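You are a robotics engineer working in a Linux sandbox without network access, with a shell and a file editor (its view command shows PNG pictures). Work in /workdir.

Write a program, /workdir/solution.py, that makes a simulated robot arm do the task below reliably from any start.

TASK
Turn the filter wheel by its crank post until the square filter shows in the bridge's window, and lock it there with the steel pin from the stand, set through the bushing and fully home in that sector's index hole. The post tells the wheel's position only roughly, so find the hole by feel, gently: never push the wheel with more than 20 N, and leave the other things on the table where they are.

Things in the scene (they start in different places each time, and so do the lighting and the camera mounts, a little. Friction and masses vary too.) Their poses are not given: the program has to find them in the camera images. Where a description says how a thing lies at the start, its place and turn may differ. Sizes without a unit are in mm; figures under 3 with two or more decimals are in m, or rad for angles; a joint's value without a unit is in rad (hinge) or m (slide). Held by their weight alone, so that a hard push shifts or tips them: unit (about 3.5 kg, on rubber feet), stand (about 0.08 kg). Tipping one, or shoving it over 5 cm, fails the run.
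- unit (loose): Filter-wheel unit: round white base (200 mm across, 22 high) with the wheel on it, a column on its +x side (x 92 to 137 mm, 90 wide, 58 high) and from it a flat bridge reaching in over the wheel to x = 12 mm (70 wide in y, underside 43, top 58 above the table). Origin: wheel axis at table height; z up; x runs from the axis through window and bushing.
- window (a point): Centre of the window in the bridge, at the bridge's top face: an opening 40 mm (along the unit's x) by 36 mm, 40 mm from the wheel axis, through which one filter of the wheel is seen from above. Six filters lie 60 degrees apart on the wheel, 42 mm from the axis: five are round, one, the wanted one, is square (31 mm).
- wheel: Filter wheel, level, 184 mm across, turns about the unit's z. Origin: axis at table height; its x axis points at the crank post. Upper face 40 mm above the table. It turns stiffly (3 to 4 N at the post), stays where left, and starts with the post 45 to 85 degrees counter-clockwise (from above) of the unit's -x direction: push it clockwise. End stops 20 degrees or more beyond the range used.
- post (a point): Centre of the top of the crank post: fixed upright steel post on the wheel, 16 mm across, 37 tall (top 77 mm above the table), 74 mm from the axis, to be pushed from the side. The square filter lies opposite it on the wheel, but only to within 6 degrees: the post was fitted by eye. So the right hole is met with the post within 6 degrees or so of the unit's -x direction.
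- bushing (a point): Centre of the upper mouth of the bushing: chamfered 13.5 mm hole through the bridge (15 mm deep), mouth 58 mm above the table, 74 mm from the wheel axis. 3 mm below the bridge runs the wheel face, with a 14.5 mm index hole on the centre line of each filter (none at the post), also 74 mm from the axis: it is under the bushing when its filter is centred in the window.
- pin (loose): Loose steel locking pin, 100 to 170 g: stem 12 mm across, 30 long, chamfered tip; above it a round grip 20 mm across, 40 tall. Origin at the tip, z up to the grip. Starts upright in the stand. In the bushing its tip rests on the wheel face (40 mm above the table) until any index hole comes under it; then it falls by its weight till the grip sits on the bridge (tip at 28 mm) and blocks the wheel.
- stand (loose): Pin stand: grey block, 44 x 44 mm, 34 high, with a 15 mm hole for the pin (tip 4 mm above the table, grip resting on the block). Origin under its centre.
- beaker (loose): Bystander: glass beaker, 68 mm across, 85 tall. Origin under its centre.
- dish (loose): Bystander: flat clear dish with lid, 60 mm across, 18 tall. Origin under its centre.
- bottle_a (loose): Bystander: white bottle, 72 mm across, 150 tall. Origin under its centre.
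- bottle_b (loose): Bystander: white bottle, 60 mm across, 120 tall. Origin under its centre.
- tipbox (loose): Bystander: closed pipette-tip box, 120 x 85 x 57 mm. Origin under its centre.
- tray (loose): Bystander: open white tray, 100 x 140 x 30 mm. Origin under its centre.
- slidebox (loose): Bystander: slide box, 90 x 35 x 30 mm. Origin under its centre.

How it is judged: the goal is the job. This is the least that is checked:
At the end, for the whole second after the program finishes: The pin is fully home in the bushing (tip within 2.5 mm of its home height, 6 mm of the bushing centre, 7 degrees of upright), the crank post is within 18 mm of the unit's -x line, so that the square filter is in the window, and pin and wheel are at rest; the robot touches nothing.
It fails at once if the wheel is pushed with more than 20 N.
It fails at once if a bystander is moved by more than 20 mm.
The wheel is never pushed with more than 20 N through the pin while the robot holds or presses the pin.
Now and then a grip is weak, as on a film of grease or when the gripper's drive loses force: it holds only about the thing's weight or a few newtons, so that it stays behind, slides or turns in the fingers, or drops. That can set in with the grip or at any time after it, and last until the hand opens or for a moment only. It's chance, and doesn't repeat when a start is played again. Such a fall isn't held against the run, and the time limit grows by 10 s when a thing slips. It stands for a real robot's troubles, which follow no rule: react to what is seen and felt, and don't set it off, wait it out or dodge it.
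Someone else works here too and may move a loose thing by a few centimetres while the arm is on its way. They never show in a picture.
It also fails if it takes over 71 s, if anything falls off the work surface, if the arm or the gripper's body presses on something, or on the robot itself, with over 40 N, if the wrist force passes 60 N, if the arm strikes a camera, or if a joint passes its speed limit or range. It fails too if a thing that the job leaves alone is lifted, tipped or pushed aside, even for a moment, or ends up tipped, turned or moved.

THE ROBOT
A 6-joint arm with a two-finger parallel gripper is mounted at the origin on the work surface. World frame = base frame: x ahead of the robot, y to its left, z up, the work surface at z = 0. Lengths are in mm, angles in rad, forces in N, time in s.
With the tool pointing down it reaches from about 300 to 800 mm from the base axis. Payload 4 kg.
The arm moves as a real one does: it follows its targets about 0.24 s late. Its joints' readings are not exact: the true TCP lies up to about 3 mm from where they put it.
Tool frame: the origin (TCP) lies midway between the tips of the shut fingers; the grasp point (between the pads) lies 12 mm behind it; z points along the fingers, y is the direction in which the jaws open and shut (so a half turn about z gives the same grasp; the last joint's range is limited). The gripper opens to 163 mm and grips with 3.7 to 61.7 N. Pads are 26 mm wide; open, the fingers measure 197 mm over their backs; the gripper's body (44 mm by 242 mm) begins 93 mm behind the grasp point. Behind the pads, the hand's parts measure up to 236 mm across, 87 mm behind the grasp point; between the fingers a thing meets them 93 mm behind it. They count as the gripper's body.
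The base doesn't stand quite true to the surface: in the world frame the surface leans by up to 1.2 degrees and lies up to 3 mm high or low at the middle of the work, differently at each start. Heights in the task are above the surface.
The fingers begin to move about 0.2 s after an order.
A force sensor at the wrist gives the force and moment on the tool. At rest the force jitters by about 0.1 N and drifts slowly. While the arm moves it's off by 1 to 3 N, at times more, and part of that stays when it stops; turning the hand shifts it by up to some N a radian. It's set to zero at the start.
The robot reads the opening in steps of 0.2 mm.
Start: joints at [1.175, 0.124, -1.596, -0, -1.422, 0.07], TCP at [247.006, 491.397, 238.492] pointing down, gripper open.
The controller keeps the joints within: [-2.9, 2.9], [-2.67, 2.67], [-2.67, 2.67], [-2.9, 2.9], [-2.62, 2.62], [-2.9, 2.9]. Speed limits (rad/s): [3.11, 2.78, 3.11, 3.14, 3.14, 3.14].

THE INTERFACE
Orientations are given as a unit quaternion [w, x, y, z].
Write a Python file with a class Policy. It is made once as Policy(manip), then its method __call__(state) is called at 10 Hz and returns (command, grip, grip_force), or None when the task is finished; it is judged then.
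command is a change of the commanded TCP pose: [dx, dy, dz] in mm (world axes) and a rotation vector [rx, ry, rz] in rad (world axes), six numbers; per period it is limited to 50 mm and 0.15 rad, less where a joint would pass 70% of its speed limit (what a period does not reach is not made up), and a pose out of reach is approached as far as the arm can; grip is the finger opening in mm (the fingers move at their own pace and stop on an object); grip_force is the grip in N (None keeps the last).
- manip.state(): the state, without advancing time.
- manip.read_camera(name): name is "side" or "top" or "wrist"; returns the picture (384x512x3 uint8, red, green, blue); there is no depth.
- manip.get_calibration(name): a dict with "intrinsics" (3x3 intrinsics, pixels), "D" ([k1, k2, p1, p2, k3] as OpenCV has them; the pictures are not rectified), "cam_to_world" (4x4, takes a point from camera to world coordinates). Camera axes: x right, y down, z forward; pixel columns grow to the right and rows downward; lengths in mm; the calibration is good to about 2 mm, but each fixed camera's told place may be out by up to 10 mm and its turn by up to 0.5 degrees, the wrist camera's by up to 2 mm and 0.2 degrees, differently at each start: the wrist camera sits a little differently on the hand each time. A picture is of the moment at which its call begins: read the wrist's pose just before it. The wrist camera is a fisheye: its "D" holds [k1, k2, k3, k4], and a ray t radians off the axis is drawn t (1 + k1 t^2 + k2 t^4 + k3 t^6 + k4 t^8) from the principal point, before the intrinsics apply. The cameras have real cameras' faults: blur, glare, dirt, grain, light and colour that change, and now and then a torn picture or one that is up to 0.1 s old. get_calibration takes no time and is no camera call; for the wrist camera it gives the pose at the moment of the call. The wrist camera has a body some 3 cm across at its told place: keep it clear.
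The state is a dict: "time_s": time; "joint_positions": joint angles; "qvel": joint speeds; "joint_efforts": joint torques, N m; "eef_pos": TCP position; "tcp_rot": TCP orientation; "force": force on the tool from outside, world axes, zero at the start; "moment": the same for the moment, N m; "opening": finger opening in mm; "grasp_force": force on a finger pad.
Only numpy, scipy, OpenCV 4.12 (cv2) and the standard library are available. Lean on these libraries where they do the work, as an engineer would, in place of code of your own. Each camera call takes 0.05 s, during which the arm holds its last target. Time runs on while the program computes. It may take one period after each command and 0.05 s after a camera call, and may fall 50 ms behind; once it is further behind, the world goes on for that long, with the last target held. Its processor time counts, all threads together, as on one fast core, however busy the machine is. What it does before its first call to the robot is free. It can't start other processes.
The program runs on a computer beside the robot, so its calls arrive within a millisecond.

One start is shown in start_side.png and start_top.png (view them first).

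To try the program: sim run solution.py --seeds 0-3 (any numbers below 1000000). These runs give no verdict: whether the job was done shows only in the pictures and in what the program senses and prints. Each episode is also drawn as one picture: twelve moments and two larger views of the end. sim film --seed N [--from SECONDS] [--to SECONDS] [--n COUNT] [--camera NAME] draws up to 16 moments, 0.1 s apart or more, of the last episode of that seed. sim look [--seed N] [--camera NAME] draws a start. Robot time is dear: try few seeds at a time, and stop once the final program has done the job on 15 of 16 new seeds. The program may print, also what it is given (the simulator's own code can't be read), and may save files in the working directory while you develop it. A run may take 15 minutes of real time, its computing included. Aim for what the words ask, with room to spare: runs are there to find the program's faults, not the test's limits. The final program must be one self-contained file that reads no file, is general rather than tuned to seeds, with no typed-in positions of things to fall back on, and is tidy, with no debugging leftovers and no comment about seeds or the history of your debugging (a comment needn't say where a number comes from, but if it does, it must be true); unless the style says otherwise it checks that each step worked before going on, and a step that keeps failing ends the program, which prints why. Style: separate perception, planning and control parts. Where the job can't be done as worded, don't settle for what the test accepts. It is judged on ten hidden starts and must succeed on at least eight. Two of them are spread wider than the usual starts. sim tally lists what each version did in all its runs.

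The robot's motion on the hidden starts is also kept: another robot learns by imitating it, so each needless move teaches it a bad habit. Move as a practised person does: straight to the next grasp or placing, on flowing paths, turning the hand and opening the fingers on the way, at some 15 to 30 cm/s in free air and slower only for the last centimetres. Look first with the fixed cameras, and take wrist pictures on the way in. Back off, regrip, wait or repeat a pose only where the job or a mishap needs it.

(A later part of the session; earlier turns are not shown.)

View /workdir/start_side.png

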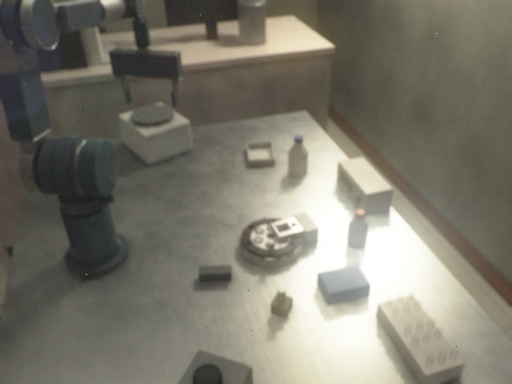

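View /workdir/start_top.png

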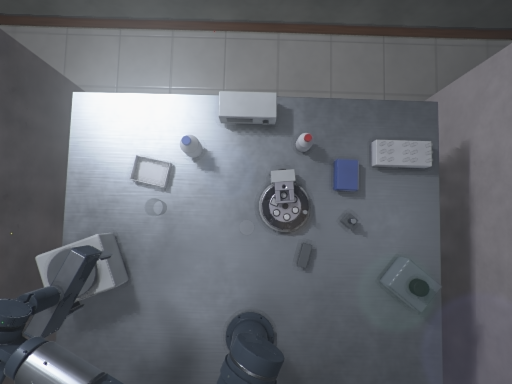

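```bash
cd /workdir; cat > dev/p1.py <<'E'
"""Turns a filter wheel to its square filter and locks it there with the pin.

The file has three parts:
  perception  fits edge models of the unit, the stand and the pin to the camera pictures;
  planning    chooses hand poses and paths;
  control     drives the arm through the steps of the job and checks each of them.
Units are mm, rad, N and s.
"""
from collections import deque, namedtuple

import cv2
import numpy as np
from scipy.spatial.transform import Rotation

cv2.setNumThreads(1)

DEG = np.pi / 180
UP = np.array([0.0, 0.0, 1.0])

CRANK_RADIUS = 74.0      # of the post, the index holes and the bushing alike
WHEEL_FACE = 40.0
BRIDGE_TOP = 58.0
POST_TOP = 77.0
POST_RADIUS = 8.0
STAND_TOP = 34.0
STEM_LENGTH = 30.0
PIN_LENGTH = 70.0
GRIP_RADIUS = 10.0


def heading(angle):
    return np.array([np.cos(angle), np.sin(angle), 0.0])


def spin(angle):
    c, s = np.cos(angle), np.sin(angle)
    return np.array([[c, -s, 0.0], [s, c, 0.0], [0.0, 0.0, 1.0]])


def wrap(angle):
    return (angle + np.pi) % (2 * np.pi) - np.pi


def length(vector):
    return float(np.linalg.norm(vector))


def box(xs, ys, zs):
    return np.array([[x, y, z] for x in xs for y in ys for z in zs], float)


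# ======================================================================================
# Perception
# ======================================================================================

# An edge model is an array with one row per sample: point, tangent, kind.  The kind says what
# the picture shows there, looking along the tangent; outlines run counter-clockwise, so that
# their left side is the inside.
DARK_LEFT, EITHER, BRIGHT_LEFT, DARK_LINE = -1, 0, 1, 2


def circle(x, y, z, radius, count, kind):
    a = np.linspace(0, 2 * np.pi, count, endpoint=False)
    c, s, zero = np.cos(a), np.sin(a), np.zeros(count)
    return np.column_stack([x + radius * c, y + radius * s, z + zero, -s, c, zero, kind + zero])


def line(start, end, count, kind):
    start, end = np.asarray(start, float), np.asarray(end, float)
    points = start + np.outer((np.arange(count) + 0.5) / count, end - start)
    return np.hstack([points, np.tile([*(end - start) / length(end - start), kind], (count, 1))])


def rectangle(xs, ys, z, count, kind):
    corners = [(xs[0], ys[0], z), (xs[1], ys[0], z), (xs[1], ys[1], z), (xs[0], ys[1], z)]
    return np.vstack([line(corners[i], corners[(i + 1) % 4], count, kind) for i in range(4)])


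def placed(edges, rotation, shift=0.0):
    return np.hstack([edges[:, :3] @ rotation.T + shift, edges[:, 3:6] @ rotation.T, edges[:, 6:]])


def sample(image, uv):
    uv = uv.astype(np.float32)
    return cv2.remap(image, uv[..., 0], uv[..., 1], cv2.INTER_LINEAR)


class View:
    """One picture with its calibration; a wrist picture also knows what the hand hides."""

    def __init__(self, picture, calibration, hand=None):
        self.picture = picture
        self.grey = cv2.cvtColor(picture.astype(np.float32), cv2.COLOR_RGB2GRAY)
        self.intrinsics = np.asarray(calibration["intrinsics"], float)
        self.distortion = np.asarray(calibration["D"], float)
        pose = np.asarray(calibration["cam_to_world"], float)
        self.rotation, self.eye = pose[:3, :3], pose[:3, 3]
        self.hand = hand
        self.clear = np.ones(self.grey.shape, np.float32)
        if hand is not None:
            self.clear[236:] = 0
            for side in (-1, 1):
                across = side * (hand.opening / 2 + np.array([-0.5, 18.0]))
                self.hide(hand.to_world(box((-14, 14), across, (-95, 0.5))))

    def project(self, points):
        local = (points - self.eye) @ self.rotation
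        x, y, z = local[..., 0], local[..., 1], local[..., 2]
        if len(self.distortion) == 4:
            radius = np.hypot(x, y) + 1e-9
            t = np.arctan2(radius, z)
            scale = t * np.polyval([*self.distortion[::-1], 1], t * t) / radius
            x, y = x * scale, y * scale
        else:
            k1, k2, p1, p2, k3 = self.distortion
            x, y = x / z, y / z
            r2 = x * x + y * y
            scale = np.polyval([k3, k2, k1, 1], r2)
            x, y = (x * scale + 2 * p1 * x * y + p2 * (r2 + 2 * x * x),
                    y * scale + 2 * p2 * x * y + p1 * (r2 + 2 * y * y))
        return np.stack([x, y], -1) * np.diag(self.intrinsics)[:2] + self.intrinsics[:2, 2]

    def locate(self, pixels, z):
        """Where the rays of a fixed camera's pixels meet the level plane at height z."""
        flat = cv2.undistortPoints(pixels.reshape(-1, 1, 2).astype(float),
                                   self.intrinsics, self.distortion)[:, 0]
        rays = np.column_stack([flat, np.ones(len(flat))]) @ self.rotation.T
        return self.eye + rays * ((z - self.eye[2]) / rays[:, 2:])

    def outline(self, solid):
        return cv2.convexHull(self.project(solid).astype(np.float32))[:, 0]

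    def hide(self, solid):
        cv2.fillConvexPoly(self.clear, np.round(self.outline(solid)).astype(np.int32), 0)

    def behind(self, solid, points, margin=0.7):
        """Which points are drawn within the outline of a convex solid, or within margin pixels."""
        corners = self.outline(solid)
        sides = np.roll(corners, -1, 0) - corners
        outward = sides[:, ::-1] * [1, -1] / np.linalg.norm(sides, axis=1, keepdims=True)
        return (self.project(points) @ outward.T - (corners * outward).sum(1)).max(1) < margin

    def shows(self, points):
        return sample(self.clear, self.project(points)[None])[0] > 0.99


class PlanView:
    """A square of a level plane, redrawn from a picture as seen from straight above."""

    def __init__(self, view, centre, half, step):
        self.step, self.count = step, int(np.ceil(half / step))
        self.centre = np.asarray(centre, float)
        offsets = np.arange(-self.count, self.count + 1) * step
        grid = np.stack(np.meshgrid(offsets, offsets, [0.0]), -1)[:, :, 0]
        pixels = view.project(self.centre + grid)
        self.grey = cv2.GaussianBlur(sample(view.grey, pixels), (0, 0), 0.8)
        self.clear = cv2.erode((sample(view.clear, pixels) > 0.99).astype(np.float32), None)
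        gx, gy = (cv2.Sobel(self.grey, -1, *order, scale=1 / 8) for order in ((1, 0), (0, 1)))
        size = np.hypot(gx, gy) + 1e-6
        self.noise = 1.0 + 1.5 * float(np.median(size[::3, ::3]))
        weight = self.clear * size / (size + self.noise)
        self.directions = self.encode(gx / size, gy / size) * weight[..., None]

    @staticmethod
    def encode(x, y):
        """An edge normal, once with its sign and once (by the doubled angle) without."""
        return np.stack([x, y, x * x - y * y, 2 * x * y], -1)

    def expected(self, edges):
        kind = edges[:, 6:]
        signed, unsigned = kind * (abs(kind) == 1), kind == EITHER
        return self.encode(-edges[:, 4], edges[:, 3]) * np.hstack([signed, signed, unsigned, unsigned])

    def match(self, edges):
        """Agreement (-1 to 1) with edges given about an origin, for the origin in each cell."""
        cells = np.round(edges[:, :2] / self.step).astype(int)
        reach = abs(cells).max()
        kernel = np.zeros((2 * reach + 1, 2 * reach + 1, 4), np.float32)
        np.add.at(kernel, (cells[:, 1] + reach, cells[:, 0] + reach), self.expected(edges))
        return sum(cv2.filter2D(self.directions[..., i], -1, kernel[..., i], borderType=cv2.BORDER_CONSTANT)
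                   for i in range(4) if kernel[..., i].any()) / len(edges)

    def match_turns(self, edges, angles):
        """Agreement with edges given about the centre of the view, for each of their turns."""
        turned = np.vstack([placed(edges, spin(angle)) for angle in angles])
        cells = (turned[:, :2] / self.step + self.count).reshape(len(angles), -1, 2)
        agreement = (sample(self.directions, cells) * self.expected(turned).reshape(len(angles), -1, 4)).sum(-1)
        valleys = self.clear * (cv2.GaussianBlur(self.grey, (0, 0), 3.0 / self.step) - self.grey)
        valleys = sample(valleys / (abs(valleys) + self.noise), cells)
        return np.where(edges[:, 6] == DARK_LINE, valleys, agreement).mean(1)

    def point(self, row, column):
        return self.centre + self.step * np.array([column - self.count, row - self.count, 0.0])


def peak(scores):
    return np.unravel_index(np.argmax(scores), scores.shape)


def trace_edges(view, edges, reach):
    """Looks across each sample for the edge it expects.

    Returns the sample's pixel, its normal, how far along that the edge lies, and a weight."""
    pixels = view.project(edges[:, :3])
    along = view.project(edges[:, :3] + edges[:, 3:6]) - pixels
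    normals = along[:, ::-1] * [1, -1] / (np.linalg.norm(along, axis=1, keepdims=True) + 1e-9)
    count = int(2 * reach)
    offsets = np.arange(-count - 3, count + 4) / 2
    strip = pixels[:, None] + offsets[:, None] * normals[:, None]
    beside = 0.7 * normals[:, None, ::-1] * [1, -1]
    profile = (sample(view.grey, strip - beside) + sample(view.grey, strip) + sample(view.grey, strip + beside)) / 3
    rise = profile[:, 4:-2] - profile[:, 2:-4] + (profile[:, 5:-1] - profile[:, 1:-5]) / 2
    valley = profile[:, :-6] + profile[:, 6:] - 2 * profile[:, 3:-3]
    kind = edges[:, 6:]
    response = np.select([kind == DARK_LINE, kind == EITHER], [valley, abs(rise)], rise * kind)
    left, middle, right = response[:, :-2], response[:, 1:-1], response[:, 2:]
    strength = np.where((middle >= left) & (middle > right) & (middle > 0), middle / (abs(middle) + 12), 0)
    best = np.argmax(strength * np.exp(-0.5 * (offsets[4:-4] / reach) ** 2), 1)
    left, middle, right, strength = (a[np.arange(len(best)), best] for a in (left, middle, right, strength))
    fraction = np.clip((left - right) / (2 * np.minimum(left - 2 * middle + right, -1e-6)), -0.5, 0.5)
    return pixels, normals, offsets[4:-4][best] + fraction / 2, strength


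Fit = namedtuple("Fit", "pose score")


def fit_model(view, model, guess, spread, reaches=(4, 3, 2, 2)):
    """Robust least-squares fit of a model's pose to the edges in a picture.

    The guess is also the prior, with the standard deviations in spread.  Glare makes bright
    areas grow a little, which is fitted along with the pose.  The score (0 to 1) tells how
    well the visible edges were found in place."""
    pose, growth = np.array(guess, float), 0.0
    stiffness = np.append(1 / np.square(spread), 4.0)
    for reach in reaches:
        edges = model.edges(pose, view)
        visible = model.visible(pose, view, edges[:, :3]) & view.shows(edges[:, :3])
        if visible.sum() < 8:
            return Fit(pose, 0.0)
        edges = edges[visible]
        pixels, normals, offsets, strength = trace_edges(view, edges, reach)
        nudged = np.array([model.edges(pose + step, view)[visible, :3] for step in 1e-3 * np.eye(len(pose))])
        slopes = ((view.project(nudged) - pixels) * normals).sum(-1).T / 1e-3
        slopes = np.column_stack([slopes, -edges[:, 6] * (abs(edges[:, 6]) == 1)])
        offsets = offsets - growth * slopes[:, -1]
        pull = stiffness * np.append(guess - pose, -growth)
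        residual = offsets
        for scale in np.geomspace(reach / 2, reach / 4, 4):
            weighted = slopes.T * (4 * strength / (1 + (residual / scale) ** 2) ** 2)
            change = np.linalg.solve(weighted @ slopes + np.diag(stiffness), weighted @ offsets + pull)
            residual = offsets - slopes @ change
        pose, growth = pose + change[:-1], growth + change[-1]
    return Fit(pose, float(np.mean(strength * np.exp(-0.5 * (residual / 0.6) ** 2))))


class UnitModel:
    """Pose: origin x, y, z, yaw, slopes along x and y, wheel angle, post offset.

    The wheel angle runs counter-clockwise and is zero when the square filter's index hole is
    under the bushing.  The post stands at that angle plus its offset from the unit's -x."""

    YAW, WHEEL, POST = 3, 6, 7
    DISC = np.vstack([circle(0, 0, 40.5, 61.5, 72, BRIGHT_LEFT), circle(0, 0, 42, 11.5, 16, DARK_LEFT)])
    ROUND_FILTERS = np.vstack([circle(*42 * heading(60 * DEG * i)[:2], 41, 13.2, 18, DARK_LINE) for i in range(1, 6)])
    SQUARE_FILTER = rectangle((27.5, 56.5), (-14.5, 14.5), 41, 5, DARK_LINE)
    POST_CAP = circle(-CRANK_RADIUS, 0, POST_TOP, POST_RADIUS, 14, EITHER)
    BUSHING = circle(CRANK_RADIUS, 0, BRIDGE_TOP, 8.0, 20, DARK_LEFT)
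    FRAME = np.vstack([
        line((55, -35, BRIDGE_TOP), (85, -35, BRIDGE_TOP), 8, BRIGHT_LEFT),
        line((85, 35, BRIDGE_TOP), (55, 35, BRIDGE_TOP), 8, BRIGHT_LEFT),
        rectangle((20, 60), (-18, 18), BRIDGE_TOP, 6, DARK_LEFT),
        line((92, -45, BRIDGE_TOP), (137, -45, BRIDGE_TOP), 8, EITHER),
        line((137, -45, BRIDGE_TOP), (137, 45, BRIDGE_TOP), 14, EITHER),
        line((137, 45, BRIDGE_TOP), (92, 45, BRIDGE_TOP), 8, EITHER)])
    WHEEL_EDGES = np.vstack([DISC, ROUND_FILTERS, SQUARE_FILTER])
    BRIDGE = box((12, 137), (-35, 35), (43, BRIDGE_TOP))

    @staticmethod
    def rotation(pose):
        return Rotation.from_rotvec([pose[5], -pose[4], 0]).as_matrix() @ spin(pose[3])

    @classmethod
    def point(cls, pose, local):
        return pose[:3] + np.asarray(local, float) @ cls.rotation(pose).T

    @classmethod
    def edges(cls, pose, view):
        rotation = cls.rotation(pose)
        return np.vstack([placed(cls.WHEEL_EDGES, rotation @ spin(pose[cls.WHEEL]), pose[:3]),
                          placed(cls.POST_CAP, rotation @ spin(pose[cls.WHEEL] + pose[cls.POST]), pose[:3]),
                          placed(np.vstack([cls.BUSHING, cls.FRAME]), rotation, pose[:3])])

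    @classmethod
    def visible(cls, pose, view, points):
        on_wheel = np.arange(len(points)) < len(cls.WHEEL_EDGES)
        return ~(on_wheel & view.behind(cls.point(pose, cls.BRIDGE), points, 1.0))

    @classmethod
    def search(cls, view, centre, half, step, yaws, angles):
        """Rough pose: first the axis, then the yaw, then the turn of the wheel and its post."""
        plan = PlanView(view, centre + WHEEL_FACE * UP, half + 70, step)
        origin = plan.point(*peak(plan.match(cls.DISC))) - WHEEL_FACE * UP
        bridge, face, cap = (PlanView(view, origin + z * UP, 150, step) for z in (BRIDGE_TOP, WHEEL_FACE, POST_TOP))
        yaw = yaws[np.argmax(bridge.match_turns(np.vstack([cls.BUSHING, cls.FRAME]), yaws))]
        filters = face.match_turns(np.vstack([cls.ROUND_FILTERS, cls.SQUARE_FILTER]), yaw + angles)
        posts = cap.match_turns(cls.POST_CAP, yaw + angles)
        offsets = angles[None] - angles[:, None]
        wheel, post = peak(np.where(abs(offsets) < 8 * DEG, filters[:, None] + 0.3 * posts, -np.inf))
        return np.array([*origin, yaw, 0, 0, angles[wheel], offsets[wheel, post]])


def cylinder(start, end, radius):
    """Points whose hull is a cylinder."""
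    axis = (end - start) / length(end - start)
    rim = circle(0, 0, 0, radius, 12, EITHER)[:, :3] @ frame_about(axis, [0.6, 0.7, 0.4]).T
    return np.vstack([start + rim, end + rim])


def frame_about(axis, towards):
    """A rotation with this z axis, whose x axis leans the given way."""
    side = np.cross(axis, towards)
    side /= length(side) + 1e-9
    return np.column_stack([np.cross(side, axis), side, axis])


def flanks(radius, ends, distance):
    """The two lines in which an eye at this distance along x sees the sides of a cylinder about z."""
    angle = np.arccos(radius / max(distance, 1.01 * radius))
    return [line(radius * heading(a) + ends[0] * UP, radius * heading(a) + ends[1] * UP, 8, EITHER)
            for a in (-angle, angle)]


GRIP_CAP = circle(0, 0, PIN_LENGTH, GRIP_RADIUS, 24, EITHER)
GRIP_FOOT = circle(0, 0, STEM_LENGTH, GRIP_RADIUS, 20, EITHER)[np.r_[-4:5]]


def grip_edges(tip, axis, view):
    """The outline of the pin's grip for an eye that sees its top face."""
    rotation = frame_about(axis, view.eye - tip)
    sides = flanks(GRIP_RADIUS, (STEM_LENGTH, PIN_LENGTH), (view.eye - tip) @ rotation[:, 0])
    return placed(np.vstack([GRIP_CAP, GRIP_FOOT, *sides]), rotation, tip)


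class StandModel:
    """The stand with the pin in it.  Pose: origin x, y, z, yaw, offset x, y of the pin."""

    TOP = rectangle((-22, 22), (-22, 22), STAND_TOP, 8, EITHER)
    FOOT = rectangle((-22, 22), (-22, 22), 0, 6, EITHER)
    BLOCK = np.vstack([TOP, FOOT])
    YAWS = np.arange(0, 90, 10) * DEG

    @staticmethod
    def tip(pose):
        return pose[:3] + [pose[4], pose[5], STAND_TOP - STEM_LENGTH]

    @classmethod
    def edges(cls, pose, view):
        return np.vstack([placed(cls.BLOCK, spin(pose[3]), pose[:3]), grip_edges(cls.tip(pose), UP, view)])

    @classmethod
    def visible(cls, pose, view, points):
        tip, index = cls.tip(pose), np.arange(len(points))
        grip = cylinder(tip + STEM_LENGTH * UP, tip + PIN_LENGTH * UP, GRIP_RADIUS)
        visible = (index >= len(cls.BLOCK)) | ~view.behind(grip, points)
        foot = slice(len(cls.TOP), len(cls.BLOCK))
        visible[foot] &= ~view.behind(points[:len(cls.TOP)], points[foot], 2.0)
        return visible

    @classmethod
    def scores(cls, view, centre, half, step):
        """A map of how much each place looks like the stand, with the best yaw for each."""
        top, cap = (PlanView(view, centre + z * UP, half + 35, step) for z in (STAND_TOP, STAND_TOP + 40))
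        blocks = np.array([top.match(placed(cls.TOP, spin(yaw))) for yaw in cls.YAWS])
        bright = GRIP_CAP.copy()
        bright[:, 6] = BRIGHT_LEFT
        pins = cv2.dilate(np.maximum(cap.match(bright), 0.8 * cap.match(GRIP_CAP)), None)
        return top, blocks.max(0), pins, cls.YAWS[blocks.argmax(0)]
E
cat > dev/t1.py <<'E'
import sys,pickle,time;sys.path.insert(0,'dev')
from p1 import *
np.set_printoptions(precision=2,suppress=True,linewidth=150)
d=pickle.load(open('data/p0.pkl','rb'));cal=d['top'][0]
out=[]
for s in range(72):
    im=cv2.imread(f'looks/top_{s}.png');v=View(im[...,::-1].copy(),cal);t=time.time()
    u=UnitModel.search(v,np.array([550.,0,0]),300,2.5,np.arange(-60,60,1.5)*DEG,np.arange(25,105,1.5)*DEG)
    f=fit_model(v,UnitModel,u,[5,5,.5,.1,.001,.001,.1,.05],(2,2));t1=time.time()
    pl,b,p,y=StandModel.scores(v,np.array([500.,0,0]),480,2.5);t2=time.time()
    sc=np.minimum(b,p)+.5*(b+p)
    g=(np.arange(len(sc))-pl.count)*2.5;X,Y=np.meshgrid(500+g,g);R=np.hypot(X,Y)
    sc[(R<280)|(R>820)|(X<200)|(np.hypot(X-u[0],Y-u[1])<120)]=-1
    big=cv2.resize(im,None,fx=1,fy=1);txt=[]
    for k in range(3):
        r,c=peak(sc);P=pl.point(r,c);txt.append((round(float(sc[r,c]),2),round(float(b[r,c]),2),round(float(p[r,c]),2)));cv2.circle(sc,(int(c),int(r)),16,-1,-1)
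        cv2.circle(big,tuple(v.project(P).astype(int)),14-3*k,[(0,255,0),(0,255,255),(0,0,255)][k],1)
    for q in v.project(UnitModel.edges(f.pose,v)[len(UnitModel.WHEEL_EDGES)-20:,:3]):big[int(q[1]+.5),int(q[0]+.5)]=(0,0,255)
    print(s,f.pose[:2],f.pose[[3,6,7]]/DEG,round(f.score,2),txt,round(t1-t,2),round(t2-t1,2))
    out.append(big[90:310,110:410])
for k in range(2):cv2.imwrite(f'pics/m{k}.png',np.vstack([np.hstack(out[36*k+6*i:36*k+6*i+6]) for i in range(6)]))
E
OMP_NUM_THREADS=1 python3 dev/t1.py
```

View /workdir/pics/m0.png

View /workdir/pics/m1.png

```text
0 [502.78  50.99] [-14.49  75.03   3.74] 0.74 [(1.06, 0.53, 0.53), (1.01, 0.42, 0.74), (0.86, 0.41, 0.5)] 0.04 0.15
1 [619.83   2.59] [12.78 57.88  3.26] 0.71 [(1.2, 0.58, 0.65), (1.17, 0.5, 0.84), (0.92, 0.45, 0.49)] 0.03 0.15
2 [638.13  40.53] [-13.65  67.55   3.82] 0.71 [(1.02, 0.5, 0.55), (1.01, 0.5, 0.52), (0.92, 0.34, 0.82)] 0.03 0.14
3 [ 592.9  -127.02] [ 0.59 49.23  1.99] 0.72 [(1.01, 0.45, 0.68), (0.93, 0.36, 0.78), (0.91, 0.44, 0.5)] 0.03 0.14
4 [519.39 -46.31] [-13.78  68.6    2.85] 0.67 [(1.08, 0.52, 0.6), (0.92, 0.37, 0.74), (0.9, 0.46, 0.44)] 0.03 0.13
5 [558.04 156.35] [-6.41 48.05  4.04] 0.8 [(1.03, 0.52, 0.51), (0.99, 0.5, 0.5), (0.85, 0.38, 0.58)] 0.03 0.13
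6 [624.27  83.15] [-4.75 80.86  3.22] 0.78 [(1.02, 0.49, 0.55), (0.95, 0.39, 0.73), (0.89, 0.44, 0.46)] 0.03 0.12
7 [586.41 -61.8 ] [-10.18  56.79   3.38] 0.77 [(1.06, 0.43, 0.84), (0.84, 0.37, 0.57), (0.74, 0.37, 0.37)] 0.03 0.13
8 [568.76 139.29] [ 5.81 77.08  3.09] 0.76 [(0.91, 0.33, 0.82), (0.9, 0.42, 0.54), (0.85, 0.43, 0.42)] 0.03 0.13
9 [637.18  -0.12] [ 8.33 71.91  2.92] 0.74 [(0.96, 0.41, 0.7), (0.9, 0.44, 0.46), (0.84, 0.43, 0.42)] 0.03 0.13
10 [670.48  61.07] [-12.5   64.21   2.82] 0.72 [(1.11, 0.55, 0.57), (1.07, 0.43, 0.84), (1.04, 0.52, 0.52)] 0.03 0.13
11 [ 573.25 -127.03] [-13.41  50.76   3.59] 0.7 [(1.08, 0.46, 0.77), (0.85, 0.42, 0.43), (0.73, 0.41, 0.35)] 0.03 0.12
12 [614.58 135.62] [-10.68  58.53   3.91] 0.75 [(1.31, 0.59, 0.85), (0.86, 0.36, 0.63), (0.85, 0.43, 0.42)] 0.03 0.13
13 [502.95  66.19] [-6.88 48.63  2.44] 0.66 [(1.26, 0.57, 0.81), (0.9, 0.42, 0.54), (0.7, 0.33, 0.41)] 0.03 0.13
14 [485.82 -86.67] [ 8.04 69.59  2.45] 0.75 [(1.06, 0.41, 0.9), (0.67, 0.4, 0.32), (0.66, 0.33, 0.35)] 0.03 0.12
15 [661.56   9.36] [-15.2   66.89   3.29] 0.67 [(1.06, 0.42, 0.88), (0.98, 0.49, 0.51), (0.82, 0.41, 0.41)] 0.03 0.12
16 [608.81  37.39] [-4.3  68.91  2.95] 0.69 [(1.02, 0.39, 0.85), (0.82, 0.34, 0.64), (0.72, 0.34, 0.42)] 0.03 0.13
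17 [ 481.88 -143.09] [-5.53 53.84  2.72] 0.78 [(1.03, 0.5, 0.56), (1.0, 0.42, 0.74), (0.91, 0.42, 0.57)] 0.02 0.12
18 [533.47 -43.13] [-14.23  81.06   1.97] 0.73 [(0.97, 0.38, 0.81), (0.76, 0.41, 0.37), (0.67, 0.39, 0.31)] 0.02 0.12
19 [547.54   0.09] [-13.41  57.06   3.3 ] 0.69 [(1.18, 0.5, 0.86), (0.84, 0.35, 0.64), (0.77, 0.43, 0.37)] 0.02 0.12
20 [ 507.86 -109.38] [-0.21 61.02  2.07] 0.66 [(1.0, 0.47, 0.6), (0.94, 0.44, 0.55), (0.88, 0.43, 0.47)] 0.03 0.13
21 [449.4  -88.46] [-11.59  68.96   2.7 ] 0.77 [(1.28, 0.56, 0.89), (0.82, 0.39, 0.46), (0.79, 0.44, 0.38)] 0.03 0.12
22 [635.71  33.94] [ 4.56 61.66  3.5 ] 0.78 [(1.14, 0.47, 0.85), (0.93, 0.39, 0.69), (0.82, 0.43, 0.41)] 0.03 0.12
23 [564.45 129.72] [-13.19  69.4    2.93] 0.67 [(0.96, 0.37, 0.8), (0.83, 0.35, 0.63), (0.78, 0.37, 0.46)] 0.03 0.12
24 [595.37  32.27] [-1.79 66.1   2.83] 0.75 [(1.3, 0.57, 0.89), (1.0, 0.46, 0.62), (0.78, 0.38, 0.43)] 0.03 0.13
25 [657.26 -97.91] [-3.88 47.41  2.85] 0.67 [(0.95, 0.37, 0.8), (0.75, 0.37, 0.4), (0.71, 0.32, 0.48)] 0.03 0.14
26 [577.1  37. ] [ 3.96 75.26  2.19] 0.69 [(1.16, 0.49, 0.85), (1.03, 0.48, 0.63), (0.84, 0.44, 0.41)] 0.03 0.13
27 [623.15  41.51] [-7.29 79.76  2.43] 0.7 [(0.85, 0.43, 0.42), (0.8, 0.29, 0.73), (0.76, 0.38, 0.38)] 0.03 0.13
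28 [590.74  51.56] [-14.54  47.62   2.8 ] 0.67 [(1.07, 0.44, 0.83), (0.83, 0.41, 0.42), (0.82, 0.34, 0.61)] 0.03 0.14
29 [644.77  65.06] [-5.86 50.15  2.79] 0.75 [(1.05, 0.44, 0.79), (0.98, 0.44, 0.65), (0.77, 0.37, 0.44)] 0.03 0.13
30 [450.54 -35.23] [ 3.49 74.27  2.57] 0.77 [(1.18, 0.5, 0.87), (0.84, 0.35, 0.63), (0.83, 0.42, 0.42)] 0.03 0.13
31 [456.01 -85.31] [-3.   70.97  4.01] 0.68 [(0.97, 0.42, 0.67), (0.88, 0.43, 0.48), (0.74, 0.38, 0.37)] 0.03 0.14
32 [551.68 113.09] [-4.47 70.63  1.96] 0.75 [(1.0, 0.46, 0.62), (0.92, 0.34, 0.83), (0.73, 0.35, 0.41)] 0.03 0.15
33 [631.7  -16.72] [-9.06 67.04  2.61] 0.83 [(1.31, 0.62, 0.76), (1.12, 0.56, 0.56), (0.87, 0.49, 0.42)] 0.03 0.15
34 [561.97 -21.44] [ 2.13 64.03  2.72] 0.67 [(1.16, 0.48, 0.87), (0.85, 0.36, 0.61), (0.75, 0.37, 0.39)] 0.03 0.15
35 [458.98 -14.87] [13.   49.65  2.67] 0.82 [(1.07, 0.5, 0.64), (0.95, 0.38, 0.75), (0.78, 0.42, 0.38)] 0.03 0.15
36 [543.12   4.06] [-4.76 70.86  3.22] 0.77 [(0.77, 0.29, 0.69), (0.75, 0.39, 0.37), (0.64, 0.39, 0.3)] 0.03 0.14
37 [500.47 -89.18] [ 6.28 57.08  3.63] 0.83 [(1.04, 0.53, 0.52), (0.9, 0.47, 0.45), (0.75, 0.29, 0.63)] 0.03 0.14
38 [ 498.9  -134.39] [ 1.87 79.63  2.18] 0.72 [(1.1, 0.48, 0.77), (0.79, 0.39, 0.41), (0.79, 0.42, 0.39)] 0.03 0.14
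39 [605.98 -55.23] [-7.14 67.58  3.5 ] 0.62 [(1.3, 0.58, 0.87), (0.74, 0.45, 0.34), (0.73, 0.31, 0.51)] 0.03 0.14
40 [555.1  -16.14] [-12.98  70.97   2.95] 0.73 [(1.02, 0.49, 0.57), (0.94, 0.4, 0.67), (0.86, 0.42, 0.45)] 0.03 0.13
41 [654.49 -65.37] [ 8.44 75.57  4.59] 0.71 [(1.0, 0.41, 0.77), (0.77, 0.45, 0.37), (0.72, 0.37, 0.36)] 0.03 0.13
42 [641.72  58.89] [ 3.34 49.22  3.6 ] 0.79 [(0.89, 0.47, 0.44), (0.8, 0.45, 0.39), (0.77, 0.48, 0.36)] 0.03 0.14
43 [552.4  -63.04] [ 8.2  66.69  2.57] 0.79 [(1.11, 0.54, 0.6), (1.04, 0.41, 0.86), (0.94, 0.46, 0.5)] 0.03 0.14
44 [575.86 -78.62] [14.61 51.5   3.12] 0.74 [(1.2, 0.51, 0.88), (1.01, 0.5, 0.51), (0.97, 0.43, 0.65)] 0.03 0.14
45 [537.05  74.16] [ 8.03 64.63  2.66] 0.8 [(0.9, 0.39, 0.63), (0.9, 0.44, 0.48), (0.86, 0.45, 0.42)] 0.03 0.14
46 [ 521.   -179.26] [ 3.65 78.82  2.7 ] 0.67 [(1.09, 0.51, 0.64), (0.81, 0.38, 0.48), (0.77, 0.44, 0.37)] 0.03 0.14
47 [600.05  44.1 ] [-10.17  79.86   2.68] 0.74 [(0.82, 0.28, 0.79), (0.78, 0.41, 0.39), (0.77, 0.35, 0.49)] 0.03 0.14
48 [591.71 111.69] [ 3.72 68.91  2.92] 0.78 [(1.06, 0.52, 0.57), (0.98, 0.37, 0.87), (0.84, 0.52, 0.38)] 0.03 0.14
49 [454.8   97.31] [ 3.61 69.69  3.19] 0.74 [(1.03, 0.42, 0.78), (0.87, 0.36, 0.67), (0.76, 0.38, 0.39)] 0.03 0.14
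50 [560.25  39.62] [13.15 54.06  2.96] 0.79 [(1.31, 0.57, 0.9), (0.95, 0.47, 0.48), (0.83, 0.34, 0.62)] 0.03 0.14
51 [467.01  34.98] [-9.92 74.34  2.79] 0.71 [(1.1, 0.49, 0.73), (1.03, 0.49, 0.59), (0.9, 0.41, 0.56)] 0.03 0.14
52 [481.33  66.39] [-14.68  66.22   3.34] 0.75 [(1.06, 0.42, 0.86), (0.95, 0.46, 0.51), (0.93, 0.39, 0.68)] 0.03 0.14
53 [595.42  23.21] [12.93 49.61  3.16] 0.78 [(0.96, 0.36, 0.86), (0.82, 0.41, 0.41), (0.75, 0.37, 0.39)] 0.03 0.13
54 [501.55  45.16] [ 1.82 49.56  2.54] 0.78 [(1.13, 0.47, 0.84), (0.84, 0.42, 0.42), (0.75, 0.33, 0.49)] 0.03 0.15
55 [543.72 -17.01] [-9.71 64.6   2.13] 0.64 [(0.96, 0.46, 0.53), (0.89, 0.36, 0.69), (0.88, 0.42, 0.48)] 0.03 0.15
56 [ 606.85 -108.92] [ 7.35 65.09  2.21] 0.72 [(1.11, 0.45, 0.88), (0.99, 0.49, 0.51), (0.96, 0.48, 0.48)] 0.03 0.14
57 [ 592.52 -101.9 ] [-4.76 60.26  3.07] 0.8 [(1.14, 0.54, 0.64), (1.07, 0.43, 0.85), (0.94, 0.47, 0.48)] 0.03 0.14
58 [607.88 -65.84] [-10.3   76.41   4.47] 0.72 [(1.07, 0.49, 0.65), (0.94, 0.4, 0.68), (0.83, 0.41, 0.43)] 0.03 0.14
59 [497.61  80.41] [-5.29 52.68  3.48] 0.79 [(0.92, 0.39, 0.67), (0.91, 0.35, 0.77), (0.89, 0.45, 0.45)] 0.03 0.13
60 [631.88 -62.14] [12.02 76.59  3.32] 0.69 [(1.32, 0.61, 0.82), (0.86, 0.35, 0.67), (0.84, 0.41, 0.44)] 0.03 0.14
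61 [508.98 164.3 ] [ 1.86 73.38  3.77] 0.7 [(0.84, 0.33, 0.7), (0.74, 0.36, 0.4), (0.69, 0.35, 0.34)] 0.03 0.15
62 [526.16  70.74] [-6.38 71.55  2.14] 0.68 [(1.09, 0.45, 0.83), (0.94, 0.45, 0.52), (0.7, 0.32, 0.46)] 0.03 0.14
63 [608.98 164.22] [ 0.38 52.96  3.43] 0.75 [(0.94, 0.38, 0.74), (0.91, 0.37, 0.7), (0.9, 0.45, 0.45)] 0.03 0.13
64 [630.29   6.15] [-4.44 76.42  2.95] 0.81 [(1.16, 0.57, 0.62), (1.12, 0.48, 0.79), (1.0, 0.5, 0.51)] 0.03 0.14
65 [633.21 -99.3 ] [-10.04  79.39   3.12] 0.79 [(1.01, 0.42, 0.74), (0.87, 0.48, 0.42), (0.8, 0.51, 0.36)] 0.03 0.14
66 [574.18 -22.87] [ 2.83 62.43  3.73] 0.79 [(1.02, 0.48, 0.58), (0.87, 0.44, 0.43), (0.82, 0.44, 0.4)] 0.03 0.14
67 [443.55 -52.86] [-7.37 67.89  3.14] 0.77 [(0.98, 0.46, 0.58), (0.89, 0.32, 0.82), (0.81, 0.42, 0.4)] 0.03 0.15
68 [631.22 -38.96] [ 4.65 80.56  4.61] 0.72 [(1.11, 0.46, 0.83), (0.82, 0.34, 0.61), (0.77, 0.39, 0.38)] 0.03 0.14
69 [628.49  35.74] [ 5.62 63.26  2.  ] 0.73 [(1.03, 0.42, 0.8), (0.84, 0.4, 0.48), (0.79, 0.39, 0.4)] 0.03 0.14
70 [456.2  -29.73] [11.75 74.13  1.09] 0.7 [(1.2, 0.53, 0.82), (0.81, 0.34, 0.62), (0.81, 0.37, 0.5)] 0.03 0.14
71 [518.63  27.72] [ 3.82 53.26  2.16] 0.72 [(1.21, 0.54, 0.82), (0.88, 0.41, 0.53), (0.77, 0.4, 0.38)] 0.03 0.14
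```

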